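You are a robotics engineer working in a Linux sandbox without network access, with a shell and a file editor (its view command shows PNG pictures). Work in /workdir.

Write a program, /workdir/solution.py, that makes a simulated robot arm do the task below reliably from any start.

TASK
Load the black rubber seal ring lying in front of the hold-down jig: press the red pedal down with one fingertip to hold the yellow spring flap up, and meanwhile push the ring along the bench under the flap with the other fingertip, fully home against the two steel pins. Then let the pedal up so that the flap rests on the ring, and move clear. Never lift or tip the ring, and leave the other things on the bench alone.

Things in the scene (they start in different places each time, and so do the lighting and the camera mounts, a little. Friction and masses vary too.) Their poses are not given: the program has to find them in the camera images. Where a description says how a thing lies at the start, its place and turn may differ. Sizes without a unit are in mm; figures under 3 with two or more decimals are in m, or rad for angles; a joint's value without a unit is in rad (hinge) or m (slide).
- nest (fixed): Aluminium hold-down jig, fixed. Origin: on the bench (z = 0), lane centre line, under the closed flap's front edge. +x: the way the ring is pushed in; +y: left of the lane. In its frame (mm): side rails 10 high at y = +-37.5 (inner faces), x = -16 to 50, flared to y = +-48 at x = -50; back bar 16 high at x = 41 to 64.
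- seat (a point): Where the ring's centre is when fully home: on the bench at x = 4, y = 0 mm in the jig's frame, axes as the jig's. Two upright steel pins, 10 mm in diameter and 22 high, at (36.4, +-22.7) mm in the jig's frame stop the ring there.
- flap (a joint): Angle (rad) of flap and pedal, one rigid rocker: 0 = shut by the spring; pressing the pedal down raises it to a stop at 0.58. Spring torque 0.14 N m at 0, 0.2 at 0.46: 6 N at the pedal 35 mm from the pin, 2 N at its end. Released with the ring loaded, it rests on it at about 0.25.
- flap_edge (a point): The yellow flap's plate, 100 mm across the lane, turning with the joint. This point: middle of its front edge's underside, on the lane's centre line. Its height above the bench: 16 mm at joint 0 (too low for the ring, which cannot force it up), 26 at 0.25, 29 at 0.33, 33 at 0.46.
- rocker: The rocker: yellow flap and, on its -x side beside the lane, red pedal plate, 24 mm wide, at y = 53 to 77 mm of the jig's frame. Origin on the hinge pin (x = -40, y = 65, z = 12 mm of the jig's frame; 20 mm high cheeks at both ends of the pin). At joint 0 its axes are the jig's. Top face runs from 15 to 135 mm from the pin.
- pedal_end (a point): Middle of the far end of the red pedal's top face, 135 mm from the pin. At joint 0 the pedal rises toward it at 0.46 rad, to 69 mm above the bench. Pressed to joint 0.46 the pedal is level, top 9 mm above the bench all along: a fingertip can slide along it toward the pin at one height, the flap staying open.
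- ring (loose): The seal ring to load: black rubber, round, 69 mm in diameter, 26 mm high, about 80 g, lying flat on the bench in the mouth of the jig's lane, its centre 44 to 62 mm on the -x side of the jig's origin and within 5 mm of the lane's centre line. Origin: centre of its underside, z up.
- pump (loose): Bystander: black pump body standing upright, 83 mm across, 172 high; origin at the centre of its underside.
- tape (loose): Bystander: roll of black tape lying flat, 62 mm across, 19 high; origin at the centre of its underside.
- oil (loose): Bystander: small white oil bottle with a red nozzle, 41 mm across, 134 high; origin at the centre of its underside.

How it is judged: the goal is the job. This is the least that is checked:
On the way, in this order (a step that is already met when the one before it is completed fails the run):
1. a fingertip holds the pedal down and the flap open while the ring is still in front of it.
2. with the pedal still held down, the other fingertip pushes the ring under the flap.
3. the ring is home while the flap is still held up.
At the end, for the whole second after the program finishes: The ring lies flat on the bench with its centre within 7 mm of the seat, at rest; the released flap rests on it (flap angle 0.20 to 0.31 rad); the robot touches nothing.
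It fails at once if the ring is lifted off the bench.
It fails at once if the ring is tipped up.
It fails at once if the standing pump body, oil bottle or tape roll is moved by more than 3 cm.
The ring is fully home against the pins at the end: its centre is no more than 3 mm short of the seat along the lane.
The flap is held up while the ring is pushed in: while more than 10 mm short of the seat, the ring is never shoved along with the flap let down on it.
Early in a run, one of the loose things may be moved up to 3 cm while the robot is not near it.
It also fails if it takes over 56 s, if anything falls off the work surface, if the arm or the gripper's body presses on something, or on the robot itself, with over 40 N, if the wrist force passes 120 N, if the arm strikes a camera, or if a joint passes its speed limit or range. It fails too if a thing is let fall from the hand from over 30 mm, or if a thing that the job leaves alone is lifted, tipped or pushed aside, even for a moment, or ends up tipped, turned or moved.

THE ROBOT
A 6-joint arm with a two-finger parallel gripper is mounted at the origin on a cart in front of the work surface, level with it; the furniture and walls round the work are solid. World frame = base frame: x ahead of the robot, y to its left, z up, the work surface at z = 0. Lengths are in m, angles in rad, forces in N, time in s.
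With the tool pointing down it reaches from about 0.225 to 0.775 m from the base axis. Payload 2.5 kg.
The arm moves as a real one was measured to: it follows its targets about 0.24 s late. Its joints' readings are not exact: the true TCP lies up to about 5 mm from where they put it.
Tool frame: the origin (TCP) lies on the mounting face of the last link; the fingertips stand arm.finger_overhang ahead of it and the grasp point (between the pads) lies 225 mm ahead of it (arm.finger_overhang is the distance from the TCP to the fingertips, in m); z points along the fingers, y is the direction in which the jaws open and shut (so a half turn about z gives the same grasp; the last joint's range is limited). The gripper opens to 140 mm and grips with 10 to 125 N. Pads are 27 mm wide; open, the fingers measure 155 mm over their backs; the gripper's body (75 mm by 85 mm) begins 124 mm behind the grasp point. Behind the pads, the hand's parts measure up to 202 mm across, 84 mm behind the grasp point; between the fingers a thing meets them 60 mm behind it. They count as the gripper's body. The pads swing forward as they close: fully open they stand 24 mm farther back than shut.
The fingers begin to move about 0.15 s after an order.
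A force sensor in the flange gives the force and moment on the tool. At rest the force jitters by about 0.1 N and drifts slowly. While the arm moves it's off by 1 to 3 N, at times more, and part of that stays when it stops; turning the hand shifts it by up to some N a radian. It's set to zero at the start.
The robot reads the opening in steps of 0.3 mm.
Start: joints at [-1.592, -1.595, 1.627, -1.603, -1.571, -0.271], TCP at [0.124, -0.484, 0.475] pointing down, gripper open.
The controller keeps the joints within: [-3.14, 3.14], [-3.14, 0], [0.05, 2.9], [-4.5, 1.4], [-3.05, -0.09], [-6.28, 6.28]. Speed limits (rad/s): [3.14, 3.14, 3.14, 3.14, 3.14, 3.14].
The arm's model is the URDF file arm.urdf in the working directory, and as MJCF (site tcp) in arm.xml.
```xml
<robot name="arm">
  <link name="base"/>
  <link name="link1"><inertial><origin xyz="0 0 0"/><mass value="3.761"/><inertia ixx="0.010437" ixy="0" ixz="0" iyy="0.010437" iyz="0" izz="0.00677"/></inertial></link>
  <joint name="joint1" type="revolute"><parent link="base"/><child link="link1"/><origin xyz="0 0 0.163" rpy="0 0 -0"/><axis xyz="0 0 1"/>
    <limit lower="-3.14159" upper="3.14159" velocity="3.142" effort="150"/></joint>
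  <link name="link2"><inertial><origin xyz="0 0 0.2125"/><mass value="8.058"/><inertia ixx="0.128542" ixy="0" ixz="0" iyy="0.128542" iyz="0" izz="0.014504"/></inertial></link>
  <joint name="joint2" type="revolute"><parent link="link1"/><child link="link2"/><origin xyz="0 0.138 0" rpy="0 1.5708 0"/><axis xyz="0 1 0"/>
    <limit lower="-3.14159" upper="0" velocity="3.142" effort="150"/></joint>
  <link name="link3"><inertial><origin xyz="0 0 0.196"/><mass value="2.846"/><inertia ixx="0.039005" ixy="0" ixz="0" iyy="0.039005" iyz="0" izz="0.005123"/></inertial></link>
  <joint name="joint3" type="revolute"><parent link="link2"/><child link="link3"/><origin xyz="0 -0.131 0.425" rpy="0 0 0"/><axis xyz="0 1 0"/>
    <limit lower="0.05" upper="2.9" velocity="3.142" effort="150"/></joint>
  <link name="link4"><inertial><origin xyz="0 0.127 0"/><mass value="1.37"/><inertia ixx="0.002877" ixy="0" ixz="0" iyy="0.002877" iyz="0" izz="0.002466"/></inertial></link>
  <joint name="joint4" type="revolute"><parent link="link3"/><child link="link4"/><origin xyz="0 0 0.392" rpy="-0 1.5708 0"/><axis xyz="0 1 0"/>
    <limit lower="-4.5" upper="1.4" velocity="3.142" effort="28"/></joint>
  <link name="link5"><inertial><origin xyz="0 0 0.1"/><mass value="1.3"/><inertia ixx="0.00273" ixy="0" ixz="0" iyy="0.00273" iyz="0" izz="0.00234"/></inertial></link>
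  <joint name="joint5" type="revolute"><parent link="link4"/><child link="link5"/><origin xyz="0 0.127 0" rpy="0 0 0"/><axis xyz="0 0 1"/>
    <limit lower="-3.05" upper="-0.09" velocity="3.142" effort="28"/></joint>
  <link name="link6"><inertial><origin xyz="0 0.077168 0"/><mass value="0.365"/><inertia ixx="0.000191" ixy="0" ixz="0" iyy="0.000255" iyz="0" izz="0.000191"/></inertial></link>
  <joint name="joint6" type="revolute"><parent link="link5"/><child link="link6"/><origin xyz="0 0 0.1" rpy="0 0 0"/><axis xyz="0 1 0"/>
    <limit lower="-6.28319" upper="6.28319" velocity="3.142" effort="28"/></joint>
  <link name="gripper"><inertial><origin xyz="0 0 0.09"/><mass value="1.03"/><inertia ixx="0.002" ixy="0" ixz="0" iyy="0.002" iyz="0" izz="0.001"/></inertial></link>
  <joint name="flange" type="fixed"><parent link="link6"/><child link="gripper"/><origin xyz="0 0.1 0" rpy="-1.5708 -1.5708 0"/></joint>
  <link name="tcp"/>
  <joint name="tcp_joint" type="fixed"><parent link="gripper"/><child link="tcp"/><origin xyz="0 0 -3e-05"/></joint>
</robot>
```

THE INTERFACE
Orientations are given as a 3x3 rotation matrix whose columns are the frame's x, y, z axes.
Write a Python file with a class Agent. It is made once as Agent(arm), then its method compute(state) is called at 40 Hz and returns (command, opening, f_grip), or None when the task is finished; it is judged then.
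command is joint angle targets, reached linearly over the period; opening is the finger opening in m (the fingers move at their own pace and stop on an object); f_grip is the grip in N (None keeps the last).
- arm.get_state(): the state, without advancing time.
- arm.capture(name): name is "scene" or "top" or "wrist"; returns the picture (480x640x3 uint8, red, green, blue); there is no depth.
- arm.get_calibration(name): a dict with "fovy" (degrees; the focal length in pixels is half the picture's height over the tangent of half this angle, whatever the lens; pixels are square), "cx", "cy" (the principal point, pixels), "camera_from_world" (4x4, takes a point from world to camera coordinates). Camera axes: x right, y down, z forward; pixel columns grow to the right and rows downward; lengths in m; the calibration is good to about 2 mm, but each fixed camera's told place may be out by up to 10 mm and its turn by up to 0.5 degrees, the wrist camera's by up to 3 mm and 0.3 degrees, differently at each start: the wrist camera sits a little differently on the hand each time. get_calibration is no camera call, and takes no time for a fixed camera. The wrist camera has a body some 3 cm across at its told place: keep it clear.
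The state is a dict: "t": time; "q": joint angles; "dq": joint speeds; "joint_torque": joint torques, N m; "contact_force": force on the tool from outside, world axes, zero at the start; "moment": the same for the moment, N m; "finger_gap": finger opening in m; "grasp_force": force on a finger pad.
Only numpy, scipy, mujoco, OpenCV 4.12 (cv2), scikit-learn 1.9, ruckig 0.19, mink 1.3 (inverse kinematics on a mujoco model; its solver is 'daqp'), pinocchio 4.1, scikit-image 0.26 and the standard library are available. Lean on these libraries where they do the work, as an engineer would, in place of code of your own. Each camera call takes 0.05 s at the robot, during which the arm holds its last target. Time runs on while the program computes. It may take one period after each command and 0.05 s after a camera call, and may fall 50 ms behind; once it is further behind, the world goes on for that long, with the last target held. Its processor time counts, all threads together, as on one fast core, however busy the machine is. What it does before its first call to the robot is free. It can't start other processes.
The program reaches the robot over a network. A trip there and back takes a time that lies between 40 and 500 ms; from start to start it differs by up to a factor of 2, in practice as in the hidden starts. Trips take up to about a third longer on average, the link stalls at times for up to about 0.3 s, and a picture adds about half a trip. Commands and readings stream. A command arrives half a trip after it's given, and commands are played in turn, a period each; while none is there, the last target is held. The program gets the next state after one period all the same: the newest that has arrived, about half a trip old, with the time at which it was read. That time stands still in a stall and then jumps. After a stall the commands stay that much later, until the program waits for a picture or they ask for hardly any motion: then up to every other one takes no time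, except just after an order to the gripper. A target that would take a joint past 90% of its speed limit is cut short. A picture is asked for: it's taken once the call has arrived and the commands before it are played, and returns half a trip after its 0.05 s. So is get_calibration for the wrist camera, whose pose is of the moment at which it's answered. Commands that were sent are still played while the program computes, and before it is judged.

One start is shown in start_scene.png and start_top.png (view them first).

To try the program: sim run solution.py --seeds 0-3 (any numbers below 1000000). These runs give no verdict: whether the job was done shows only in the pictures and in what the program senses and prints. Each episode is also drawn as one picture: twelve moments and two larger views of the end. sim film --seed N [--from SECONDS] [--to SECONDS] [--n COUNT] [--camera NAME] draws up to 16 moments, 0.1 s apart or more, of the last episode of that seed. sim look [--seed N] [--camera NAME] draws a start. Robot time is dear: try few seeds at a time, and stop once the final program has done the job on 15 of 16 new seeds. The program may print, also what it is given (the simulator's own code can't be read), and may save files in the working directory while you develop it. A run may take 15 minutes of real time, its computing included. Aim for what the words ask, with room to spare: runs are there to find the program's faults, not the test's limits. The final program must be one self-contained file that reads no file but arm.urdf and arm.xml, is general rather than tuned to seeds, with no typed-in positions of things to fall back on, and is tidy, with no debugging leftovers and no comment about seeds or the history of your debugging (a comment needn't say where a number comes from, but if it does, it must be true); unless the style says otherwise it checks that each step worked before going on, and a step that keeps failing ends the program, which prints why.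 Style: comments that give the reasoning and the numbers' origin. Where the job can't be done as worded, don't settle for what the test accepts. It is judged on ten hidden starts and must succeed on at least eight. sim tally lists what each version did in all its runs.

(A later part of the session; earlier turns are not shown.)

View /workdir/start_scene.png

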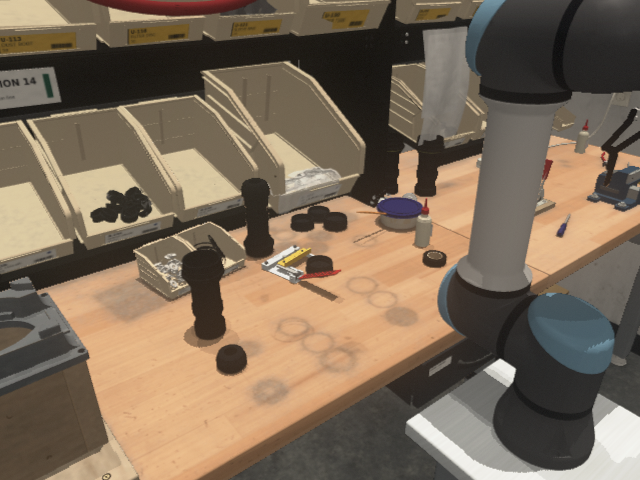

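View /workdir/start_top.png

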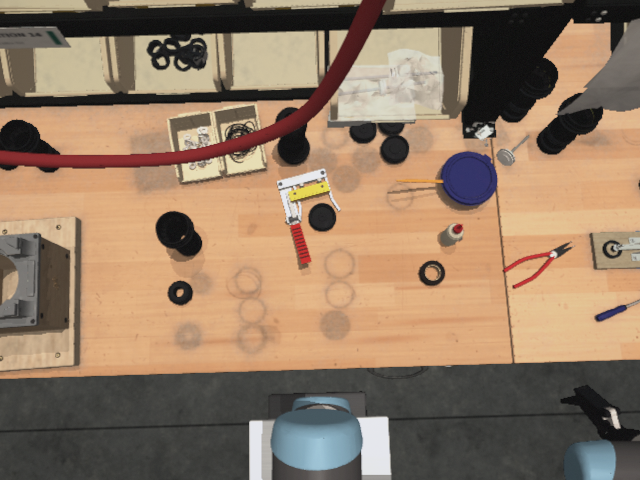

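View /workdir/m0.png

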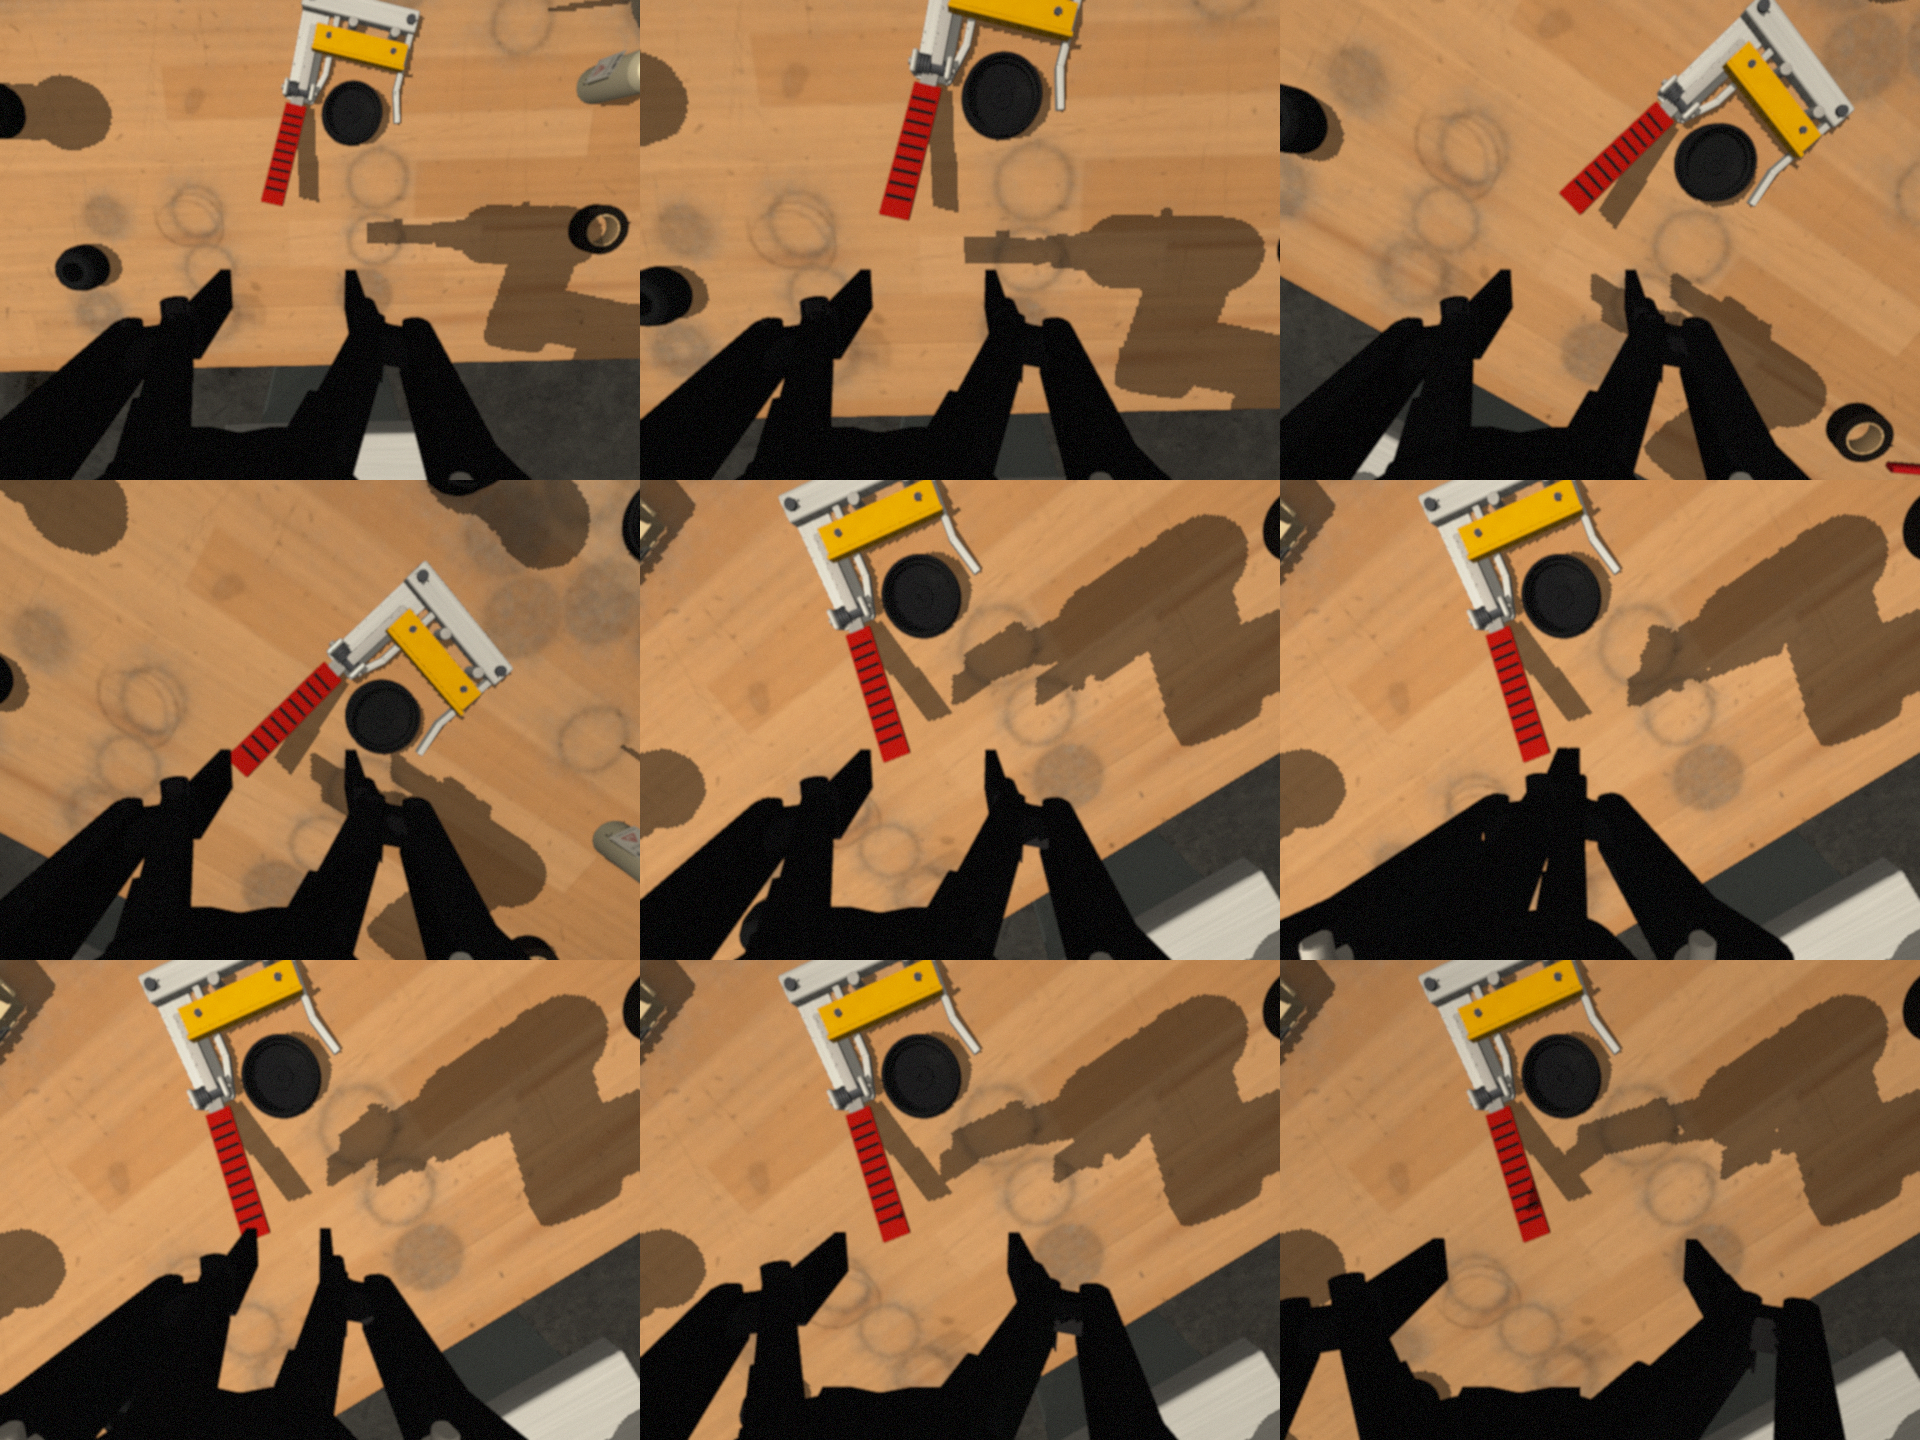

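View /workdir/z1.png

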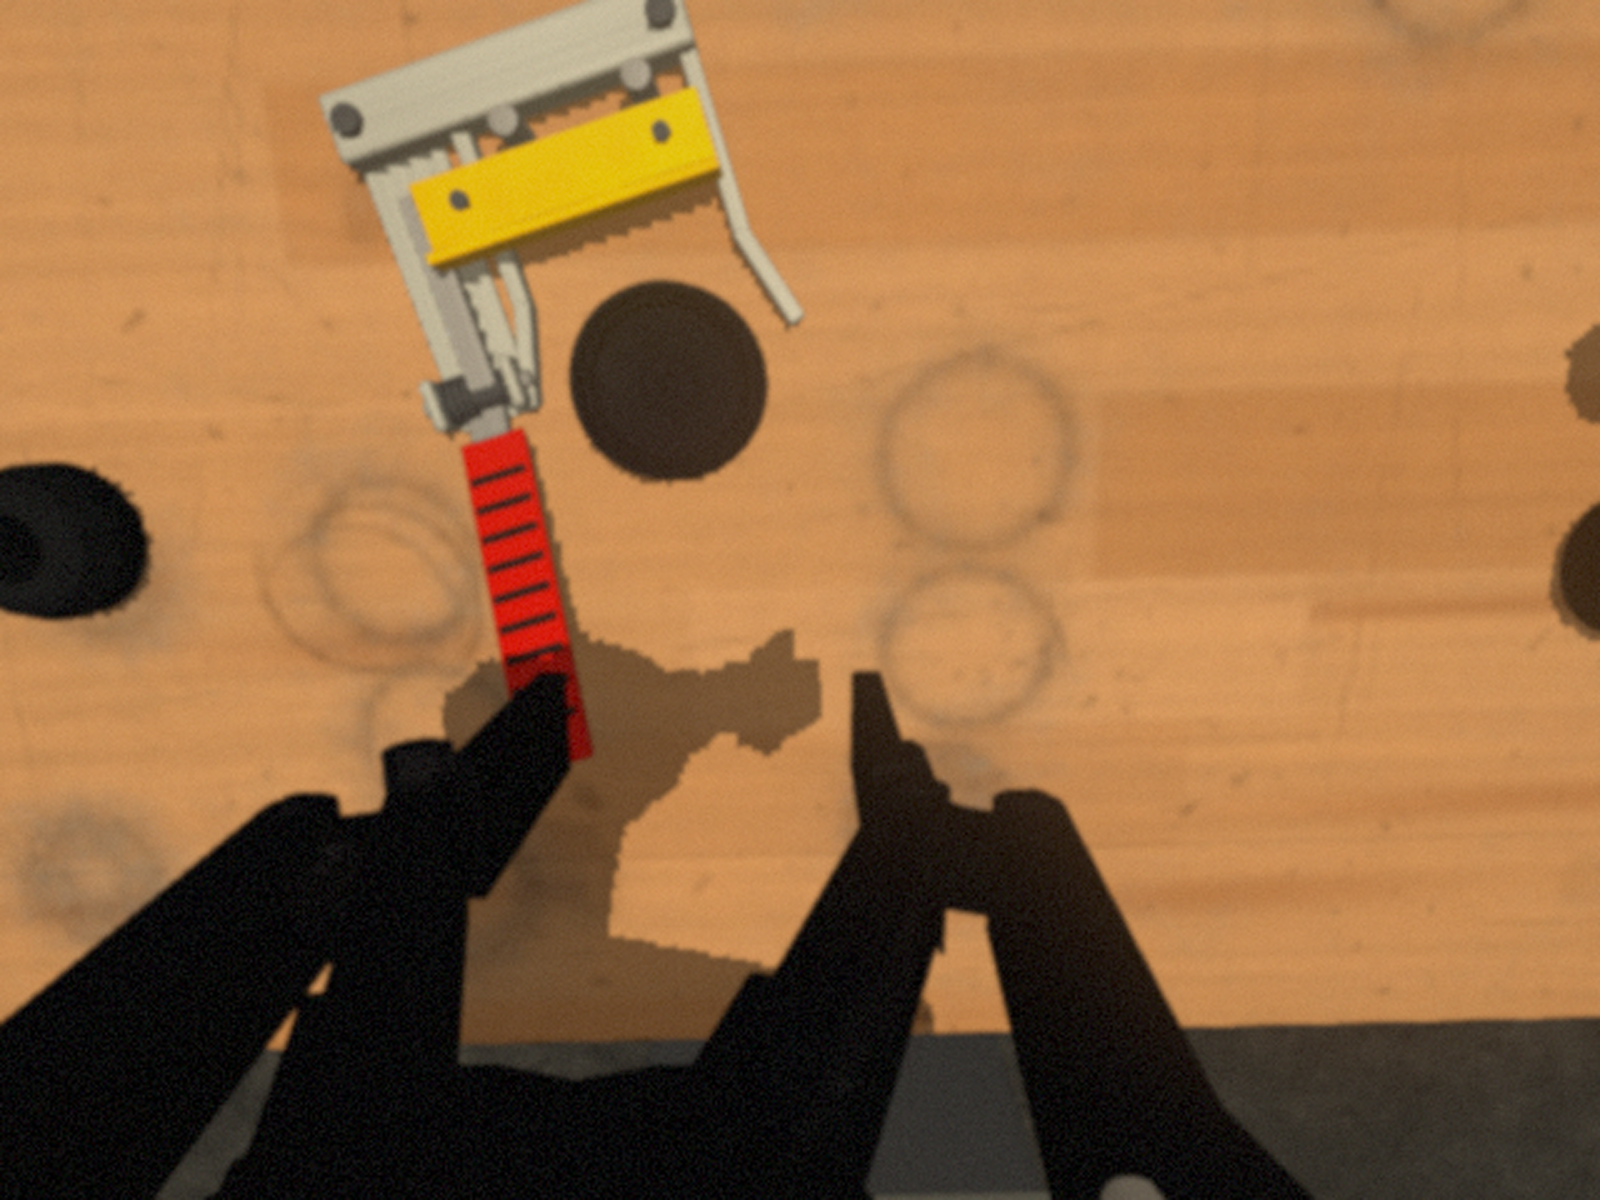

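```bash
cd /workdir; python3 -c "
import cv2,numpy as np,pickle,glob
R=[]
for k,f in enumerate(sorted(glob.glob('dev/p1_*.pkl'))):
    S,L=pickle.load(open(f,'rb'))
    I=[s['im'][:,:,::-1] for s in S]
    R.append(I)
a=cv2.resize(R[0][5][60:300,290:530],None,fx=4,fy=4,interpolation=cv2.INTER_CUBIC)
b=cv2.resize(R[0][6][0:240,120:360],None,fx=4,fy=4,interpolation=cv2.INTER_CUBIC)
c=cv2.resize(R[0][12][250:370,90:210],None,fx=8,fy=8,interpolation=cv2.INTER_CUBIC)
d=cv2.resize(R[0][12][250:370,370:490],None,fx=8,fy=8,interpolation=cv2.INTER_CUBIC)
o=np.vstack([np.hstack([a,b]),np.hstack([c,d])])
cv2.imwrite('z.png',(255*(o/255.)**0.6).astype(np.uint8))
"
```

View /workdir/z.png

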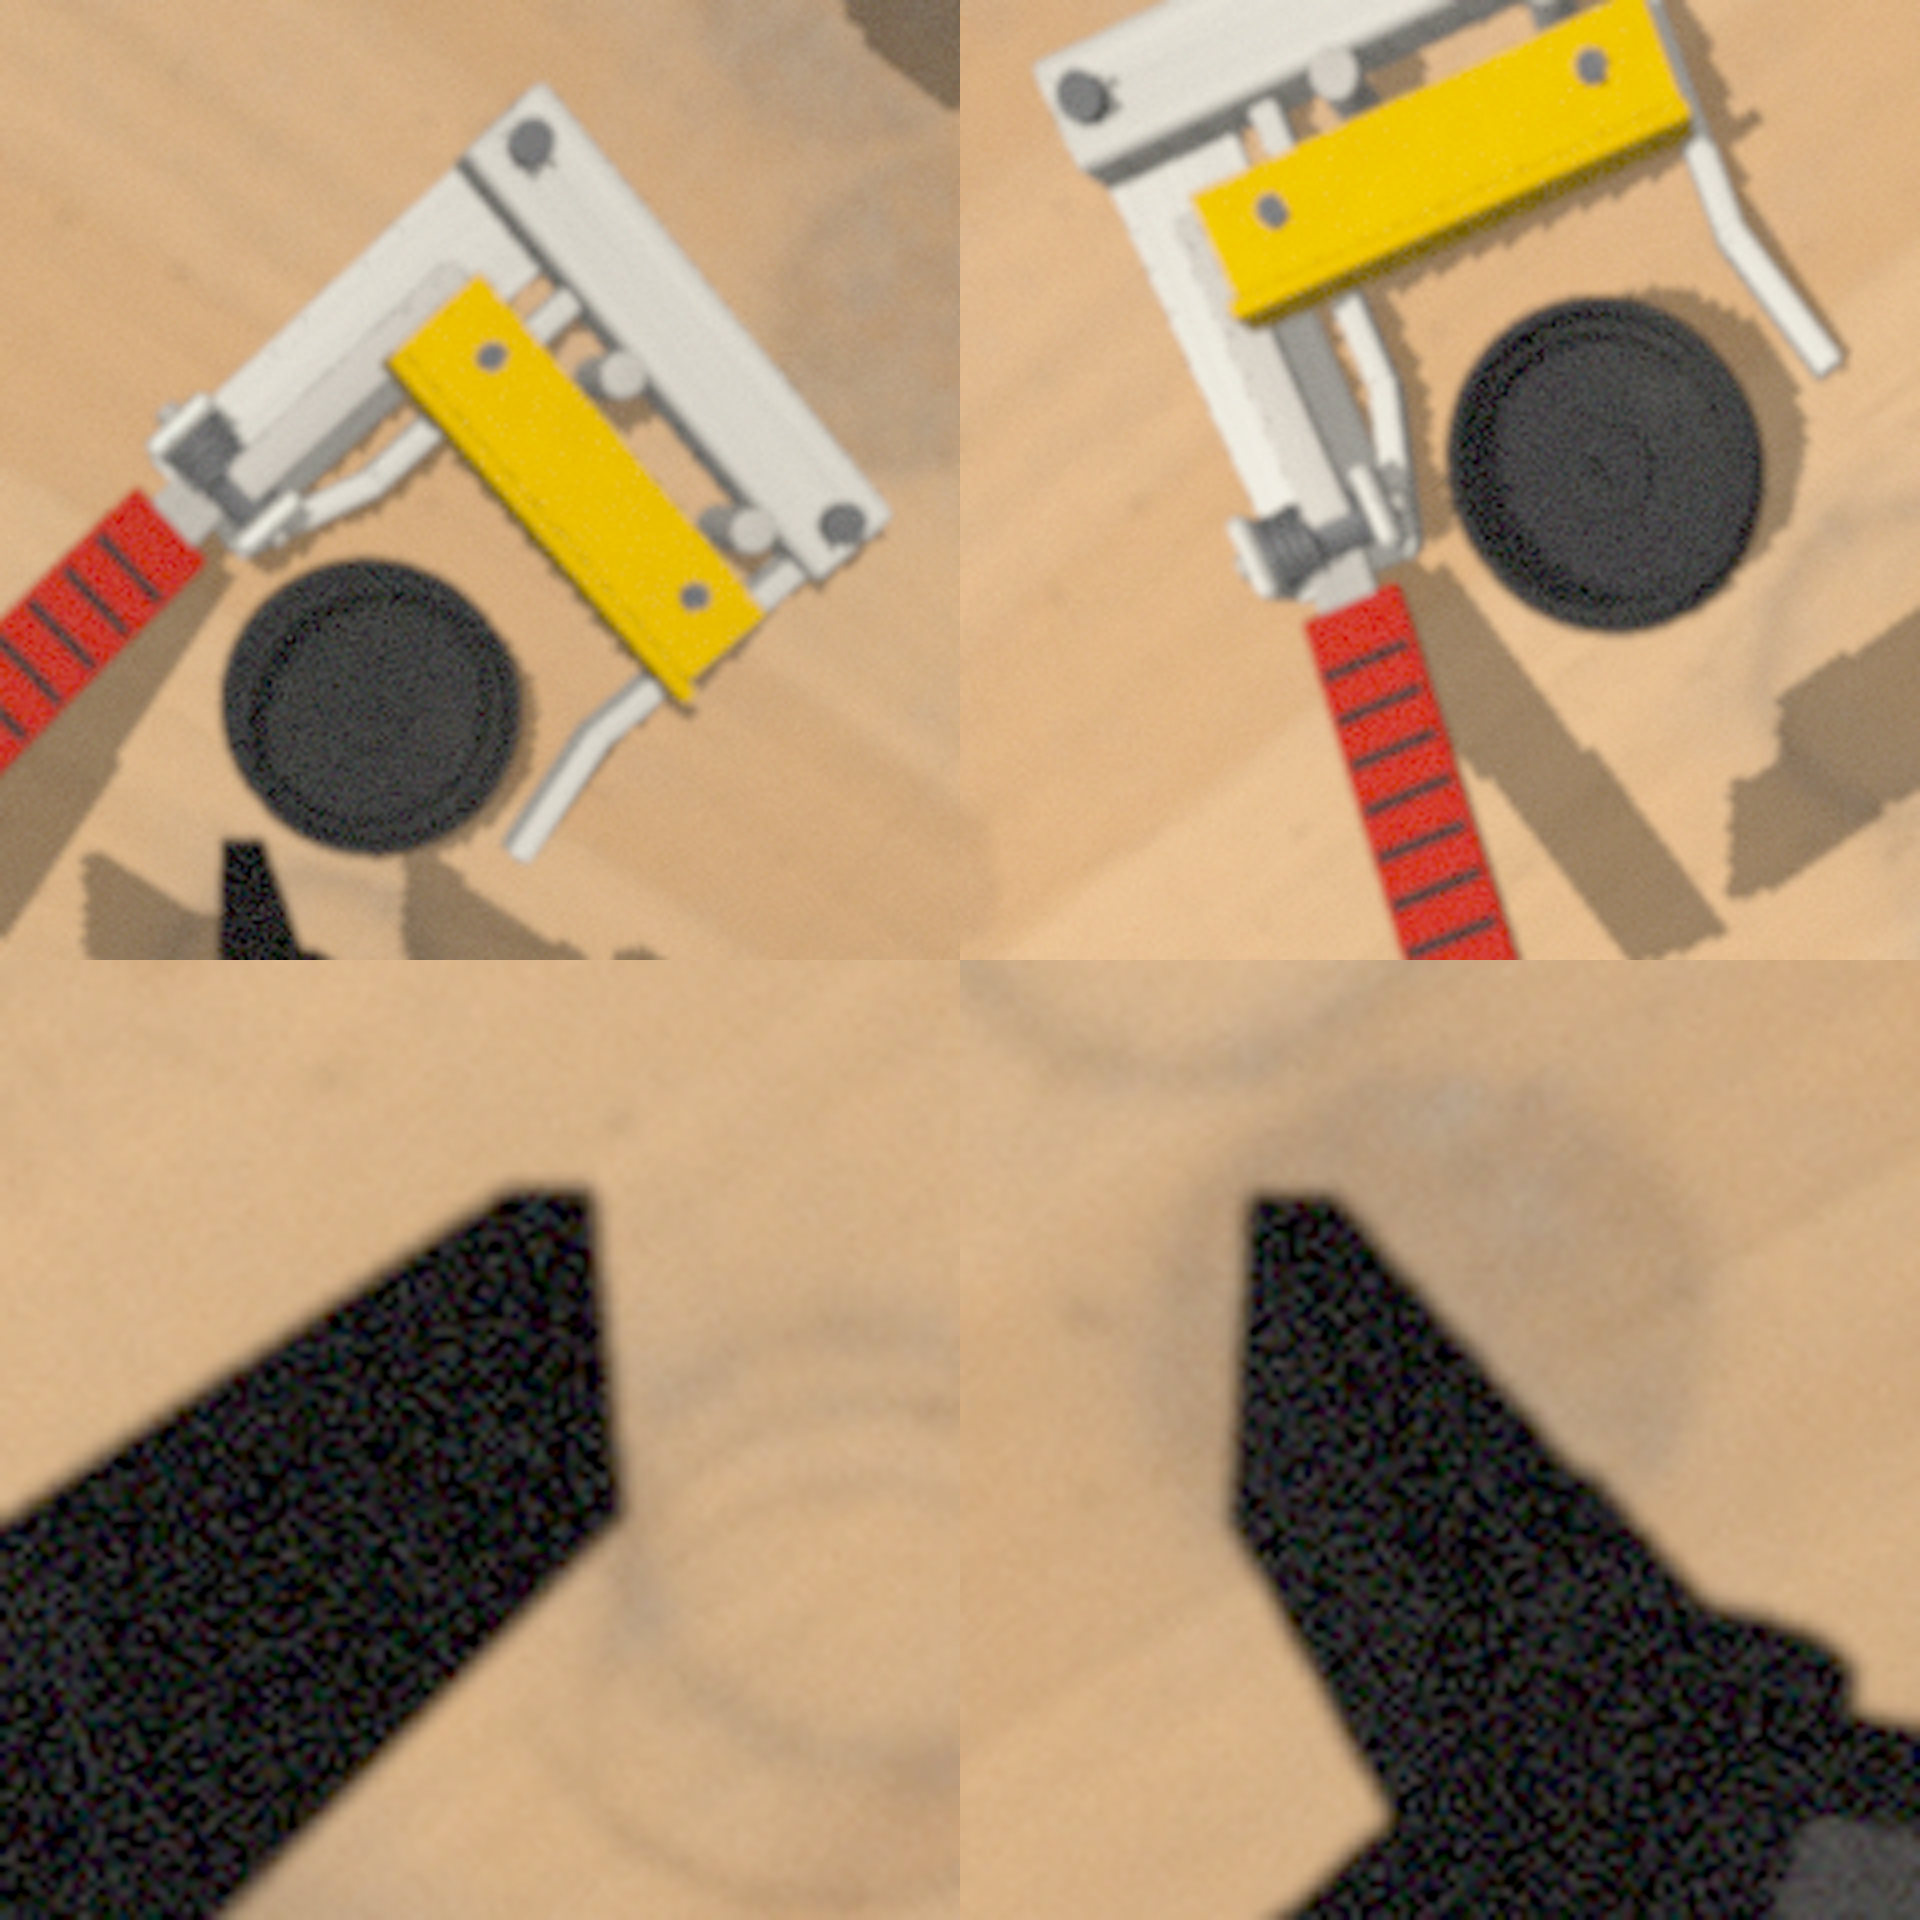

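```bash
cd /workdir; cat > dev/bundle.py <<'E'
import numpy as np, cv2, pickle, glob, itertools, mujoco, sys
from scipy.optimize import least_squares
from scipy.ndimage import map_coordinates
from scipy.spatial.transform import Rotation as Rot
np.set_printoptions(precision=3,suppress=True,linewidth=150)
m=mujoco.MjModel.from_xml_path('arm.xml');d=mujoco.MjData(m)
def fk(q):
    d.qpos[:]=q;mujoco.mj_kinematics(m,d);T=np.eye(4);T[:3,:3]=d.site_xmat[0].reshape(3,3);T[:3,3]=d.site_xpos[0];return T
def box(x,y,z): return np.array(list(itertools.product(x,y,z)),float)
def roty(P,a):
    c,s=np.cos(a),np.sin(a);return np.c_[c*P[:,0]-s*P[:,2],P[:,1],s*P[:,0]+c*P[:,2]]
D0=dict(fx0=0,fx1=25,fy0=-42,fy1=58,fz=20,lip=25,pth=4,R=34.5,Rb=34.5,k1=0,fw=13.5,fw2=13.5,ft=7.5,th0=-0.049,gb=0,pw=12)
def parts(D):
    ped=roty(box([-135,-15],[-D['pw'],D['pw']],[-3,-3-D['pth']]),-.46)+[-40,65,12]
    fl=np.r_[box([D['fx0'],D['fx1']],[D['fy0'],D['fy1']],[16,D['fz']]),box([D['fx0'],D['fx0']+3],[D['fy0'],D['fy1']],[D['lip']])]
    a=np.linspace(0,2*np.pi,40,endpoint=False)
    ring=np.r_[np.c_[D['R']*np.cos(a),D['R']*np.sin(a),0*a+26],np.c_[D['Rb']*np.cos(a),D['Rb']*np.sin(a),0*a]]
    return ped,fl,ring
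def over(g,D): return 243.9-100*(np.cos(D['th0'])-np.sqrt(1-(np.sin(D['th0'])+g/200)**2))
def scores(im):
    f=im.astype(np.float32);w=np.median(f[:260:4,::4].reshape(-1,3),0);n=f/w
    return n[...,0]-n[...,1], n[...,1]-n[...,2], -np.log(n.mean(2)+.15)
def verts(s,k,P,D):
    T=fk(s['st']['q']);T[:3,3]*=1000;C=s['cal']['camera_from_world'].copy();C[:3,3]*=1000
    def cam(X):
        Y=X@C[:3,:3].T+C[:3,3];Y=Rot.from_rotvec(P[9:12]*1e-3).apply(Y)+P[6:9];u=Y[:,:2]/Y[:,2:]
        u=u*(1+D['k1']*1e-2*(u**2).sum(1,keepdims=True))
        return u*240/np.tan(np.radians(s['cal']['fovy'])/2)+[s['cal']['cx'],s['cal']['cy']]
    J=lambda X:Rot.from_euler('z',P[3]*1e-2).apply(X)+P[:3]
    if k<3:
        X=parts(D)[k]
        if k==2:X=X+[P[4],P[5],0]
        return cam(J(X))
    g=s['st']['finger_gap']*1000;sg=1 if k==3 else -1;o=over(g,D);g+=D['gb']
    X=box([-D['fw2'],D['fw']],[sg*g/2,sg*(g/2+D['ft'])],[o,o-25])
    return cam(X@T[:3,:3].T+T[:3,3])
def measure(s,k,P,D,reach):
    uv=verts(s,k,P,D);h=cv2.convexHull(uv.astype(np.float32),returnPoints=False)[:,0];c=uv[h].mean(0);out=[]
    sc=s['sc'][min(k,2)]
    for i,j in zip(h,np.roll(h,-1)):
        if k>=3 and i%2==1 and j%2==1: continue
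        e=uv[j]-uv[i];L=np.hypot(*e)
        if L<3:continue
        n=np.array([e[1],-e[0]])/L;n*=np.sign(n@(uv[i]-c));N=max(1,int(L/3))
        for t in (np.arange(N)+.5)/N:
            p=uv[i]+t*e
            if not(6<p[0]<634 and 6<p[1]<474):continue
            if k<3 and p[1]>258:continue
            r=np.arange(-reach,reach+.01,.5);pp=p+r[:,None]*n
            v=map_coordinates(sc,pp.T[::-1],order=1,mode='nearest');g=v[:-4]-v[4:];a=g.argmax()
            if a in(0,len(g)-1) or g[a]<.15:continue
            o=r[a+2]+.25*(g[a-1]-g[a+1])/(g[a-1]-2*g[a]+g[a+1]-1e-9)
            out.append((i,j,t,*n,*(p+o*n)))
    return np.array(out).reshape(-1,7)
def res(s,k,M,P,D):
    uv=verts(s,k,P,D);i,j=M[:,0].astype(int),M[:,1].astype(int)
    return ((uv[i]+(uv[j]-uv[i])*M[:,2:3]-M[:,5:7])*M[:,3:5]).sum(1)
def back(s,uv,z):
    C=np.linalg.inv(s['cal']['camera_from_world']);f=240/np.tan(np.radians(s['cal']['fovy'])/2)
    r=C[:3,:3]@[(uv[0]-s['cal']['cx'])/f,(uv[1]-s['cal']['cy'])/f,1];return (C[:3,3]+r*(z/1000-C[2,3])/r[2])*1000
sets=[];Ps=[]
for f in sorted(glob.glob(sys.argv[1])):
    S=[s for s in pickle.load(open(f,'rb'))[0] if s['n']=='wrist']
    for s in S:s['sc']=scores(s['im'])
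    s=S[0];cen=[]
    for k,z in((0,42),(1,20)):
        n,l,st,c=cv2.connectedComponentsWithStats((s['sc'][k]>.35).astype(np.uint8));cen.append(back(s,c[1+st[1:,4].argmax()],z)[:2])
    v=cen[1]-cen[0];yaw=np.arctan2(v[1],v[0])-np.arctan2(8-65,12+108);o=cen[1]-Rot.from_euler('z',yaw).apply([12,8,0])[:2]
    sets.append(S);Ps.append(np.r_[o,0,yaw*100,-53,0,np.zeros(6)])
free=[k for k in D0 if k not in sys.argv[2].split(',')];D=dict(D0)
for it,reach in enumerate([14,12,7,4,4]):
    obs=[(a,s,k,measure(s,k,Ps[a],D,reach if k<3 else min(reach,8))) for a,S in enumerate(sets) for v,s in enumerate(S) for k in range(5) if (k<3 and v<5) or (k>=3 and v>=4 and s['st']['finger_gap']>.01)]
    obs=[o for o in obs if len(o[3])]
    def F(x):
        DD=dict(D0);DD.update(zip(free,x));PP=x[len(free):].reshape(-1,12)
        pri=np.r_[(PP[:,6:9]/2).ravel(),(PP[:,9:]/3).ravel(),[(DD[k]-D0[k])/(10 if it else 1) for k in free]]
        return np.concatenate([res(s,k,M,PP[a],DD) for a,s,k,M in obs]+[pri*.5])
    r=least_squares(F,np.r_[[D[k] for k in free],np.ravel(Ps)],loss='soft_l1',f_scale=.4,max_nfev=12,x_scale='jac')
    D.update(zip(free,r.x));Ps=r.x[len(free):].reshape(-1,12)
print({k:round(float(v),3) for k,v in D.items()});print(Ps)
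for k in range(5):
    e=np.concatenate([res(s,kk,M,Ps[a],D) for a,s,kk,M in obs if kk==k]);print(k,len(e),np.median(e),np.median(abs(e)))
E
time python3 dev/bundle.py 'dev/p1_*.pkl' none;  python3 dev/bundle.py 'dev/p1_*.pkl' k1
```

```text
{'fx0': 2.999, 'fx1': 28.798, 'fy0': -38.522, 'fy1': 58.967, 'fz': 25.847, 'lip': 26.406, 'pth': -0.446, 'R': 32.09, 'Rb': 33.725, 'k1': 0.985, 'fw': 13.532, 'fw2': 10.869, 'ft': 6.343, 'th0': -0.056, 'gb': 1.192, 'pw': 11.553}
[[632.646 -41.039  -4.974 -23.672 -49.83    1.879  -1.219   3.88    0.012   4.475   8.523 -10.548]
 [590.564  66.806  -0.825  27.981 -55.129  -0.305  -3.332   4.1    -0.479   9.484   5.606 -13.48 ]]
0 715 0.042747585928037096 0.206932538647439
1 515 0.023872350924870278 0.48939900749327625
2 528 0.029860051658007314 0.36388407421784397
3 272 0.23096039830196602 0.4166659949890038
4 330 -0.056851183513595416 0.39189387752138954
{'fx0': 2.949, 'fx1': 28.698, 'fy0': -39.176, 'fy1': 59.396, 'fz': 22.711, 'lip': 25.157, 'pth': -0.239, 'R': 32.1, 'Rb': 33.79, 'k1': 0.0, 'fw': 13.415, 'fw2': 10.979, 'ft': 6.365, 'th0': -0.048, 'gb': 1.322, 'pw': 11.589}
[[632.673 -41.241  -3.558 -23.695 -50.011   1.933  -1.426   4.012   0.501   5.761   9.107 -11.286]
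 [590.863  67.367  -0.735  28.183 -55.223  -0.611  -3.472   3.478   0.055   7.446   5.986 -13.239]]
0 717 0.03275340346557249 0.2072920349959269
1 566 0.017898564815682222 0.4056829647924585
2 527 0.03514614619572394 0.32161839101346623
3 274 0.20676991841212589 0.4099073088843898
4 329 -0.08606752669766331 0.39719903927889

real	0m7.799s
user	0m19.070s
sys	0m0.080s
```

```bash
cd /workdir; cat >> dev/bundle.py <<'E'
ims=[]
for a,S in enumerate(sets[:2]):
  for s in [S[0],S[2],S[4]]:
    im=cv2.resize(s['im'][:360,:,::-1],None,fx=1,fy=1).copy()
    for aa,ss,k,M in obs:
        if ss is s:
            e=res(s,k,M,Ps[a],D)
            for mm,ee in zip(M,e):
                p=mm[5:7];cv2.line(im,tuple((p*16).astype(int)),tuple(((p-mm[3:5]*ee*12)*16).astype(int)),(255,100,0),1,cv2.LINE_AA,4)
    ims.append(im)
cv2.imwrite('z.png',np.vstack([np.hstack(ims[:3]),np.hstack(ims[3:])]))
for a,s,k,M in obs:
    if k>=3:
        e=res(s,k,M,Ps[a],D);print(a,k,round(s['st']['finger_gap'],3),[(int(i),int(j),round(float(e[(M[:,0]==i)&(M[:,1]==j)].mean()),2)) for i,j in np.unique(M[:,:2],axis=0)])
E
python3 dev/bundle.py 'dev/p1_*.pkl' none
```

View /workdir/z.png

```text
{'fx0': 2.999, 'fx1': 28.798, 'fy0': -38.522, 'fy1': 58.967, 'fz': 25.847, 'lip': 26.406, 'pth': -0.446, 'R': 32.09, 'Rb': 33.725, 'k1': 0.985, 'fw': 13.532, 'fw2': 10.869, 'ft': 6.343, 'th0': -0.056, 'gb': 1.192, 'pw': 11.553}
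[[632.646 -41.039  -4.974 -23.672 -49.83    1.879  -1.219   3.88    0.012   4.475   8.523 -10.548]
 [590.564  66.806  -0.825  27.981 -55.129  -0.305  -3.332   4.1    -0.479   9.484   5.606 -13.48 ]]
0 715 0.042747585928037096 0.206932538647439
1 515 0.023872350924870278 0.48939900749327625
2 528 0.029860051658007314 0.36388407421784397
3 272 0.23096039830196602 0.4166659949890038
4 330 -0.056851183513595416 0.39189387752138954
0 3 0.072 [(0, 4, 0.47), (1, 0, -0.39), (4, 6, 0.67), (6, 7, 0.38)]
0 4 0.072 [(0, 1, 0.06), (4, 0, -0.05), (6, 4, -0.51), (7, 6, 0.35)]
0 3 0.04 [(4, 6, 0.39), (5, 4, 0.95), (6, 7, 0.07)]
0 4 0.04 [(0, 1, -0.1), (4, 0, -0.05), (6, 4, -0.49), (7, 6, 0.42)]
0 3 0.06 [(0, 4, 0.45), (1, 0, -0.01), (4, 6, 0.63), (6, 7, 0.16)]
0 4 0.06 [(0, 1, 0.17), (4, 0, -0.11), (6, 4, -0.48), (7, 6, 0.33)]
0 3 0.08 [(0, 4, 0.39), (1, 0, -0.13), (4, 6, 1.29), (6, 7, 0.38)]
0 4 0.08 [(0, 1, 0.24), (4, 0, -0.01), (6, 4, -0.99), (7, 6, 0.13)]
0 3 0.1 [(0, 4, 0.55), (1, 0, -0.56), (4, 6, 0.95), (6, 7, 0.59)]
0 4 0.1 [(0, 1, 0.35), (4, 0, -0.11), (6, 4, -1.25), (7, 6, -0.35)]
0 3 0.14 [(0, 4, 0.27), (1, 0, -1.3), (4, 6, 1.04), (6, 7, 1.14)]
0 4 0.14 [(0, 1, 0.66), (4, 0, -0.38), (6, 4, -1.98), (7, 6, -1.16)]
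1 3 0.072 [(0, 4, -0.05), (1, 0, -0.54), (4, 6, 0.88), (6, 7, -0.4)]
1 4 0.072 [(0, 1, -0.13), (4, 0, 0.27), (6, 4, -0.59), (7, 6, -0.55)]
1 3 0.04 [(4, 6, 0.4), (5, 4, -0.0), (6, 7, -0.73)]
1 4 0.04 [(0, 1, -0.96), (4, 0, -0.33), (6, 4, -0.09), (7, 6, 0.61)]
1 3 0.06 [(0, 4, 0.08), (1, 0, -0.4), (4, 6, 0.63), (6, 7, -0.54)]
1 4 0.06 [(0, 1, -1.26), (4, 0, -0.42), (6, 4, -0.39), (7, 6, 0.61)]
1 3 0.08 [(0, 4, 0.07), (1, 0, -0.35), (4, 6, 0.52), (6, 7, -0.28)]
1 4 0.08 [(0, 1, -0.13), (4, 0, -0.28), (6, 4, -1.2), (7, 6, -0.11)]
1 3 0.1 [(0, 4, 0.13), (1, 0, -0.65), (4, 6, 0.71), (6, 7, -0.18)]
1 4 0.1 [(0, 1, 0.2), (4, 0, 0.1), (6, 4, -0.66), (7, 6, -0.24)]
1 3 0.14 [(0, 4, 0.18), (1, 0, -1.42), (4, 6, 0.92), (6, 7, 0.34)]
1 4 0.14 [(0, 1, 0.4), (4, 0, 0.01), (6, 4, -1.33), (7, 6, -1.13)]
```

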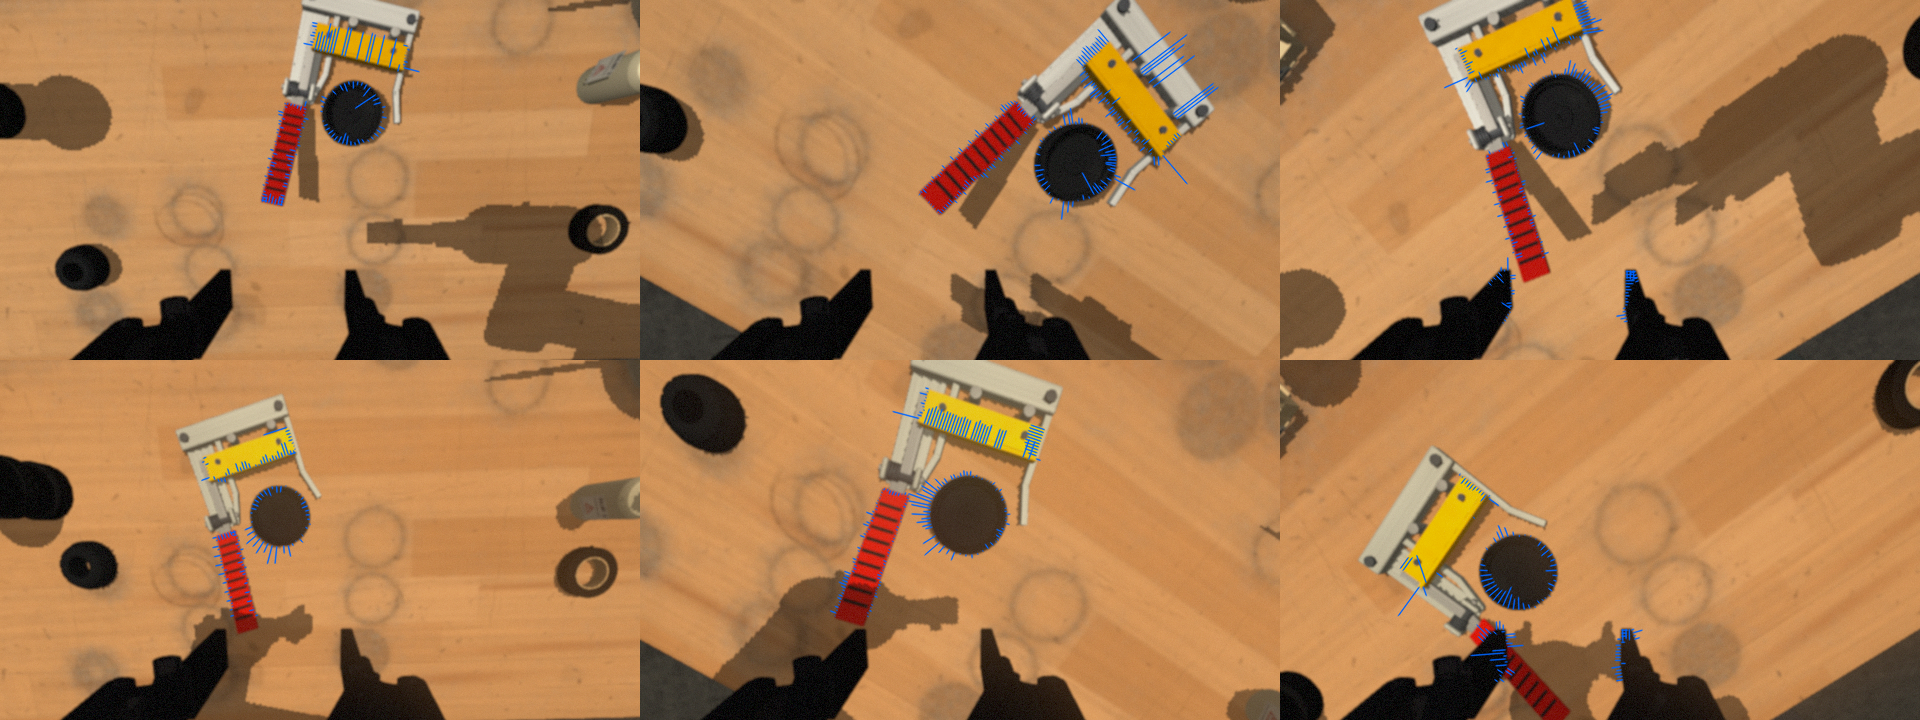

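```bash
cd /workdir; cat > dev/b2.py <<'E'
import sys
src=open('dev/bundle.py').read().split("D0=dict")[0];exec(src)
D0=dict(fx1=28.,fy0=-40,fy1=60,fz=19,pw=12,R=34.,zr=13,Rt=32,Rb=32,k1=0,fw=13.5,fw2=13.5,ft=7.5,th0=-0.049,gb=0)
def over(g,D): return 243.9-100*(np.cos(D['th0'])-np.sqrt(1-(np.sin(D['th0'])+g/200)**2))
def scores(im):
    f=im.astype(np.float32);w=np.median(f[:260:4,::4].reshape(-1,3),0);n=f/w
    return n[...,0]-n[...,1], n[...,1]-n[...,2], -np.minimum(n.mean(2),.6), -n.mean(2),-n.mean(2)
def verts(s,k,P,C6,D):
    T=s['T'];C=s['cal']['camera_from_world'].copy();C[:3,3]*=1000
    def cam(X):
        Y=X@C[:3,:3].T+C[:3,3];Y=Rot.from_rotvec(C6[3:]*1e-3).apply(Y)+C6[:3];u=Y[:,:2]/Y[:,2:]
        u=u*(1+D['k1']*1e-2*(u**2).sum(1,keepdims=True))
        return u*240/np.tan(np.radians(s['cal']['fovy'])/2)+[s['cal']['cx'],s['cal']['cy']]
    J=lambda X:Rot.from_euler('z',P[3]*1e-2).apply(X)+P[:3]
    if k==0: return cam(J(roty(box([-135,-15],[-D['pw'],D['pw']],[-3]),-.46)+[-40,65,12]))
    if k==1: return cam(J(box([7,D['fx1']],[D['fy0'],D['fy1']],[D['fz']])))
    if k==2:
        a=np.linspace(0,2*np.pi,40,endpoint=False)
        return cam(J(np.concatenate([np.c_[r*np.cos(a)+P[4],r*np.sin(a)+P[5],0*a+z] for r,z in((D['Rt'],26),(D['R'],D['zr']),(D['Rb'],0))])))
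    g=s['st']['finger_gap']*1000;sg=1 if k==3 else -1;o=over(g,D);g+=D['gb']
    X=box([-D['fw2'],D['fw']],[sg*g/2,sg*(g/2+D['ft'])],[o,o-25])
    return cam(X@T[:3,:3].T+T[:3,3])
def measure(s,k,P,C6,D,reach):
    uv=verts(s,k,P,C6,D);h=cv2.convexHull(uv.astype(np.float32),returnPoints=False)[:,0];c=uv[h].mean(0);out=[]
    sc=s['sc'][k]
    for i,j in zip(h,np.roll(h,-1)):
        if k>=3 and {i,j} not in ({0,4},{4,6},{6,7}): continue
        if k==1 and {i,j}=={0,1}: continue
        e=uv[j]-uv[i];L=np.hypot(*e)
        if L<3:continue
        n=np.array([e[1],-e[0]])/L;n*=np.sign(n@(uv[i]-c));N=max(1,int(L/3))
        for t in (np.arange(N)+.5)/N:
            if k!=2 and min(t,1-t)*L<2:continue
            p=uv[i]+t*e
            if not(6<p[0]<634 and 6<p[1]<474):continue
            if k<3 and p[1]>258:continue
            r=np.arange(-reach,reach+.01,.5);pp=p+r[:,None]*n
            v=map_coordinates(sc,pp.T[::-1],order=1,mode='nearest');g=v[:-4]-v[4:];a=g.argmax()
            if a in(0,len(g)-1) or g[a]<.1:continue
            o=r[a+2]+.25*(g[a-1]-g[a+1])/(g[a-1]-2*g[a]+g[a+1]-1e-9)
            out.append((i,j,t,*n,*(p+o*n)))
    return np.array(out).reshape(-1,7)
def res(s,k,M,P,C6,D):
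    uv=verts(s,k,P,C6,D);i,j=M[:,0].astype(int),M[:,1].astype(int)
    return ((uv[i]+(uv[j]-uv[i])*M[:,2:3]-M[:,5:7])*M[:,3:5]).sum(1)
sets=[[s for s in pickle.load(open(f,'rb'))[0] if s['n']=='wrist'] for f in sorted(glob.glob('dev/p1_*.pkl'))]
for S in sets:
    for s in S:s['sc']=scores(s['im']);s['T']=fk(s['st']['q']);s['T'][:3,3]*=1000
free=[k for k in D0 if k not in sys.argv[1].split(',')];nf=len(free)
P0=np.array([[632.6,-41,-4,-23.7,-50,2],[590.6,67,-1,28,-55,0]])
x=np.r_[[D0[k] for k in free],P0.ravel(),[0,3,0,0,0,0]*2,np.zeros(2*5*4)]
def un(x):
    D=dict(D0);D.update(zip(free,x));return D,x[nf:nf+12].reshape(2,6),x[nf+12:nf+24].reshape(2,6),x[nf+24:].reshape(2,5,4)
for it,reach in enumerate([10,6,4,4]):
    D,P,C,V=un(x);pv=lambda P,V,a,v:P[a]+np.r_[V[a,min(v,4)],0,0]
    obs=[(a,v,s,k,measure(s,k,pv(P,V,a,v),C[a],D,reach if k<3 else min(reach,6))) for a,S in enumerate(sets) for v,s in enumerate(S) for k in range(5) if (k<3 and v<5) or (k>=3 and s['st']['finger_gap']>.05)]
    obs=[o for o in obs if len(o[4])]
    def F(x):
        D,P,C,V=un(x)
        pri=np.r_[(C[:,:3]/2).ravel(),(C[:,3:]/3).ravel(),(V/[.3,.3,.3,.1]).ravel(),[(D[k]-D0[k])/(10 if it else 1) for k in free]]
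        return np.concatenate([res(s,k,M,pv(P,V,a,v),C[a],D) for a,v,s,k,M in obs]+[pri*.5])
    x=least_squares(F,x,loss='soft_l1',f_scale=.5,max_nfev=25).x
D,P,C,V=un(x)
print({k:round(float(v),3) for k,v in D.items()});print(P);print(C);print(V)
for k in range(5):
    e=np.concatenate([res(s,kk,M,pv(P,V,a,v),C[a],D) for a,v,s,kk,M in obs if kk==k]);print(k,len(e),np.median(e),np.median(abs(e)))
for a,v,s,k,M in obs:
    if k>=3 and v>=7:
        e=res(s,k,M,P[a],C[a],D);print(a,k,round(s['st']['finger_gap'],3),[(int(i),int(j),round(float(np.median(e[(M[:,0]==i)&(M[:,1]==j)])),2)) for i,j in np.unique(M[:,:2],axis=0)])
E
export OMP_NUM_THREADS=1; time python3 dev/b2.py fw2,zr > o1 & python3 dev/b2.py k1,fw2,zr >o2; wait; cat o1; head -22 o2
```

```text
{'fx1': 28.846, 'fy0': -39.838, 'fy1': 59.264, 'fz': 22.819, 'pw': 11.646, 'R': 33.612, 'zr': 13.0, 'Rt': 31.873, 'Rb': 33.322, 'k1': -0.488, 'fw': 12.726, 'fw2': 13.5, 'ft': 6.58, 'th0': -0.049, 'gb': 0.687}
[[633.422 -38.509  -2.908 -21.951 -50.193   1.571]
 [590.819  69.141  -2.606  29.612 -55.672  -0.866]]
[[-0.156  2.13   0.39   1.138  5.776  1.878]
 [-1.32   0.753 -0.094 -1.37  -1.718 -3.256]]
[[[ 0.476  0.262 -0.234 -0.015]
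  [-0.035  0.354  0.135 -0.041]
  [-0.11  -0.007 -0.158  0.025]
  [-0.44  -1.368 -0.053  0.177]
  [ 0.148 -0.14   0.474 -0.072]]

 [[ 0.389 -0.121 -0.142 -0.008]
  [-0.117  0.249  0.358 -0.042]
  [ 0.083  0.408  0.076 -0.019]
  [-0.136 -1.237  0.114  0.024]
  [-0.089 -0.03  -0.824  0.046]]]
0 667 0.00961397311623752 0.186738422501762
1 429 0.007754235970832606 0.1437736287071475
2 503 0.008943018639720338 0.22957717420211854
3 251 -0.06454318776442047 0.17008953420240544
4 268 0.04764254890892405 0.1843678883631082
0 3 0.06 [(0, 4, -0.05), (4, 6, 0.02), (6, 7, -0.38)]
0 4 0.06 [(4, 0, 0.03), (6, 4, -0.21), (7, 6, 0.13)]
0 3 0.08 [(0, 4, 0.02), (4, 6, -0.16), (6, 7, 0.04)]
0 4 0.08 [(4, 0, 0.15), (6, 4, -0.09), (7, 6, 0.21)]
0 3 0.1 [(0, 4, 0.08), (4, 6, -0.17), (6, 7, 0.03)]
0 4 0.1 [(4, 0, 0.05), (6, 4, -0.16), (7, 6, 0.04)]
0 3 0.14 [(0, 4, -0.11), (4, 6, -0.06), (6, 7, 0.21)]
0 4 0.14 [(4, 0, -0.01), (6, 4, -0.39), (7, 6, -0.13)]
1 3 0.06 [(0, 4, 0.01), (4, 6, 0.28), (6, 7, -0.51)]
1 4 0.06 [(4, 0, -0.03), (6, 4, -0.04), (7, 6, 0.59)]
1 3 0.08 [(0, 4, 0.05), (4, 6, -0.19), (6, 7, -0.51)]
1 4 0.08 [(4, 0, 0.68), (6, 4, -1.06), (7, 6, 0.41)]
1 3 0.1 [(0, 4, 0.07), (4, 6, -0.01), (6, 7, -0.24)]
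1 4 0.1 [(4, 0, 0.38), (6, 4, -1.49), (7, 6, 0.2)]
1 3 0.14 [(0, 4, -0.06), (4, 6, -0.0), (6, 7, 0.07)]
1 4 0.14 [(4, 0, 0.07), (6, 4, -0.11), (7, 6, -0.11)]
{'fx1': 28.784, 'fy0': -39.854, 'fy1': 59.262, 'fz': 22.477, 'pw': 11.644, 'R': 33.605, 'zr': 13.0, 'Rt': 31.852, 'Rb': 33.296, 'k1': 0.0, 'fw': 12.74, 'fw2': 13.5, 'ft': 6.582, 'th0': -0.051, 'gb': 0.686}
[[633.422 -38.519  -3.15  -21.986 -50.189   1.57 ]
 [590.846  69.201  -2.721  29.637 -55.674  -0.862]]
[[-0.183  2.078  0.396  0.735  5.903  1.748]
 [-1.404  0.742 -0.102 -1.596 -1.32  -3.218]]
[[[ 0.494  0.274 -0.279 -0.015]
  [-0.05   0.352  0.092 -0.043]
  [-0.135 -0.015 -0.218  0.017]
  [-0.365 -1.365  0.047  0.173]
  [ 0.17  -0.134  0.433 -0.057]]

 [[ 0.395 -0.089 -0.141 -0.013]
  [-0.136  0.25   0.294 -0.042]
  [ 0.052  0.393  0.061 -0.036]
  [-0.11  -1.218  0.149  0.034]
  [-0.065 -0.055 -0.696  0.063]]]
0 667 0.009561718157274758 0.18533860208338054
1 430 0.0014603026336540085 0.14516904916649642
2 504 0.0064778846681543215 0.24692293100419693
3 251 -0.06483057391507847 0.1745451721545568
4 269 0.04854480615639976 0.18204258468595025
0 3 0.06 [(0, 4, -0.05), (4, 6, 0.01), (6, 7, -0.38)]
/workdir/dev/b2.py:4: RuntimeWarning: invalid value encountered in sqrt
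  def over(g,D): return 243.9-100*(np.cos(D['th0'])-np.sqrt(1-(np.sin(D['th0'])+g/200)**2))
/workdir/dev/b2.py:4: RuntimeWarning: invalid value encountered in sqrt
  def over(g,D): return 243.9-100*(np.cos(D['th0'])-np.sqrt(1-(np.sin(D['th0'])+g/200)**2))

real	0m9.292s
user	0m9.193s
sys	0m0.084s
```

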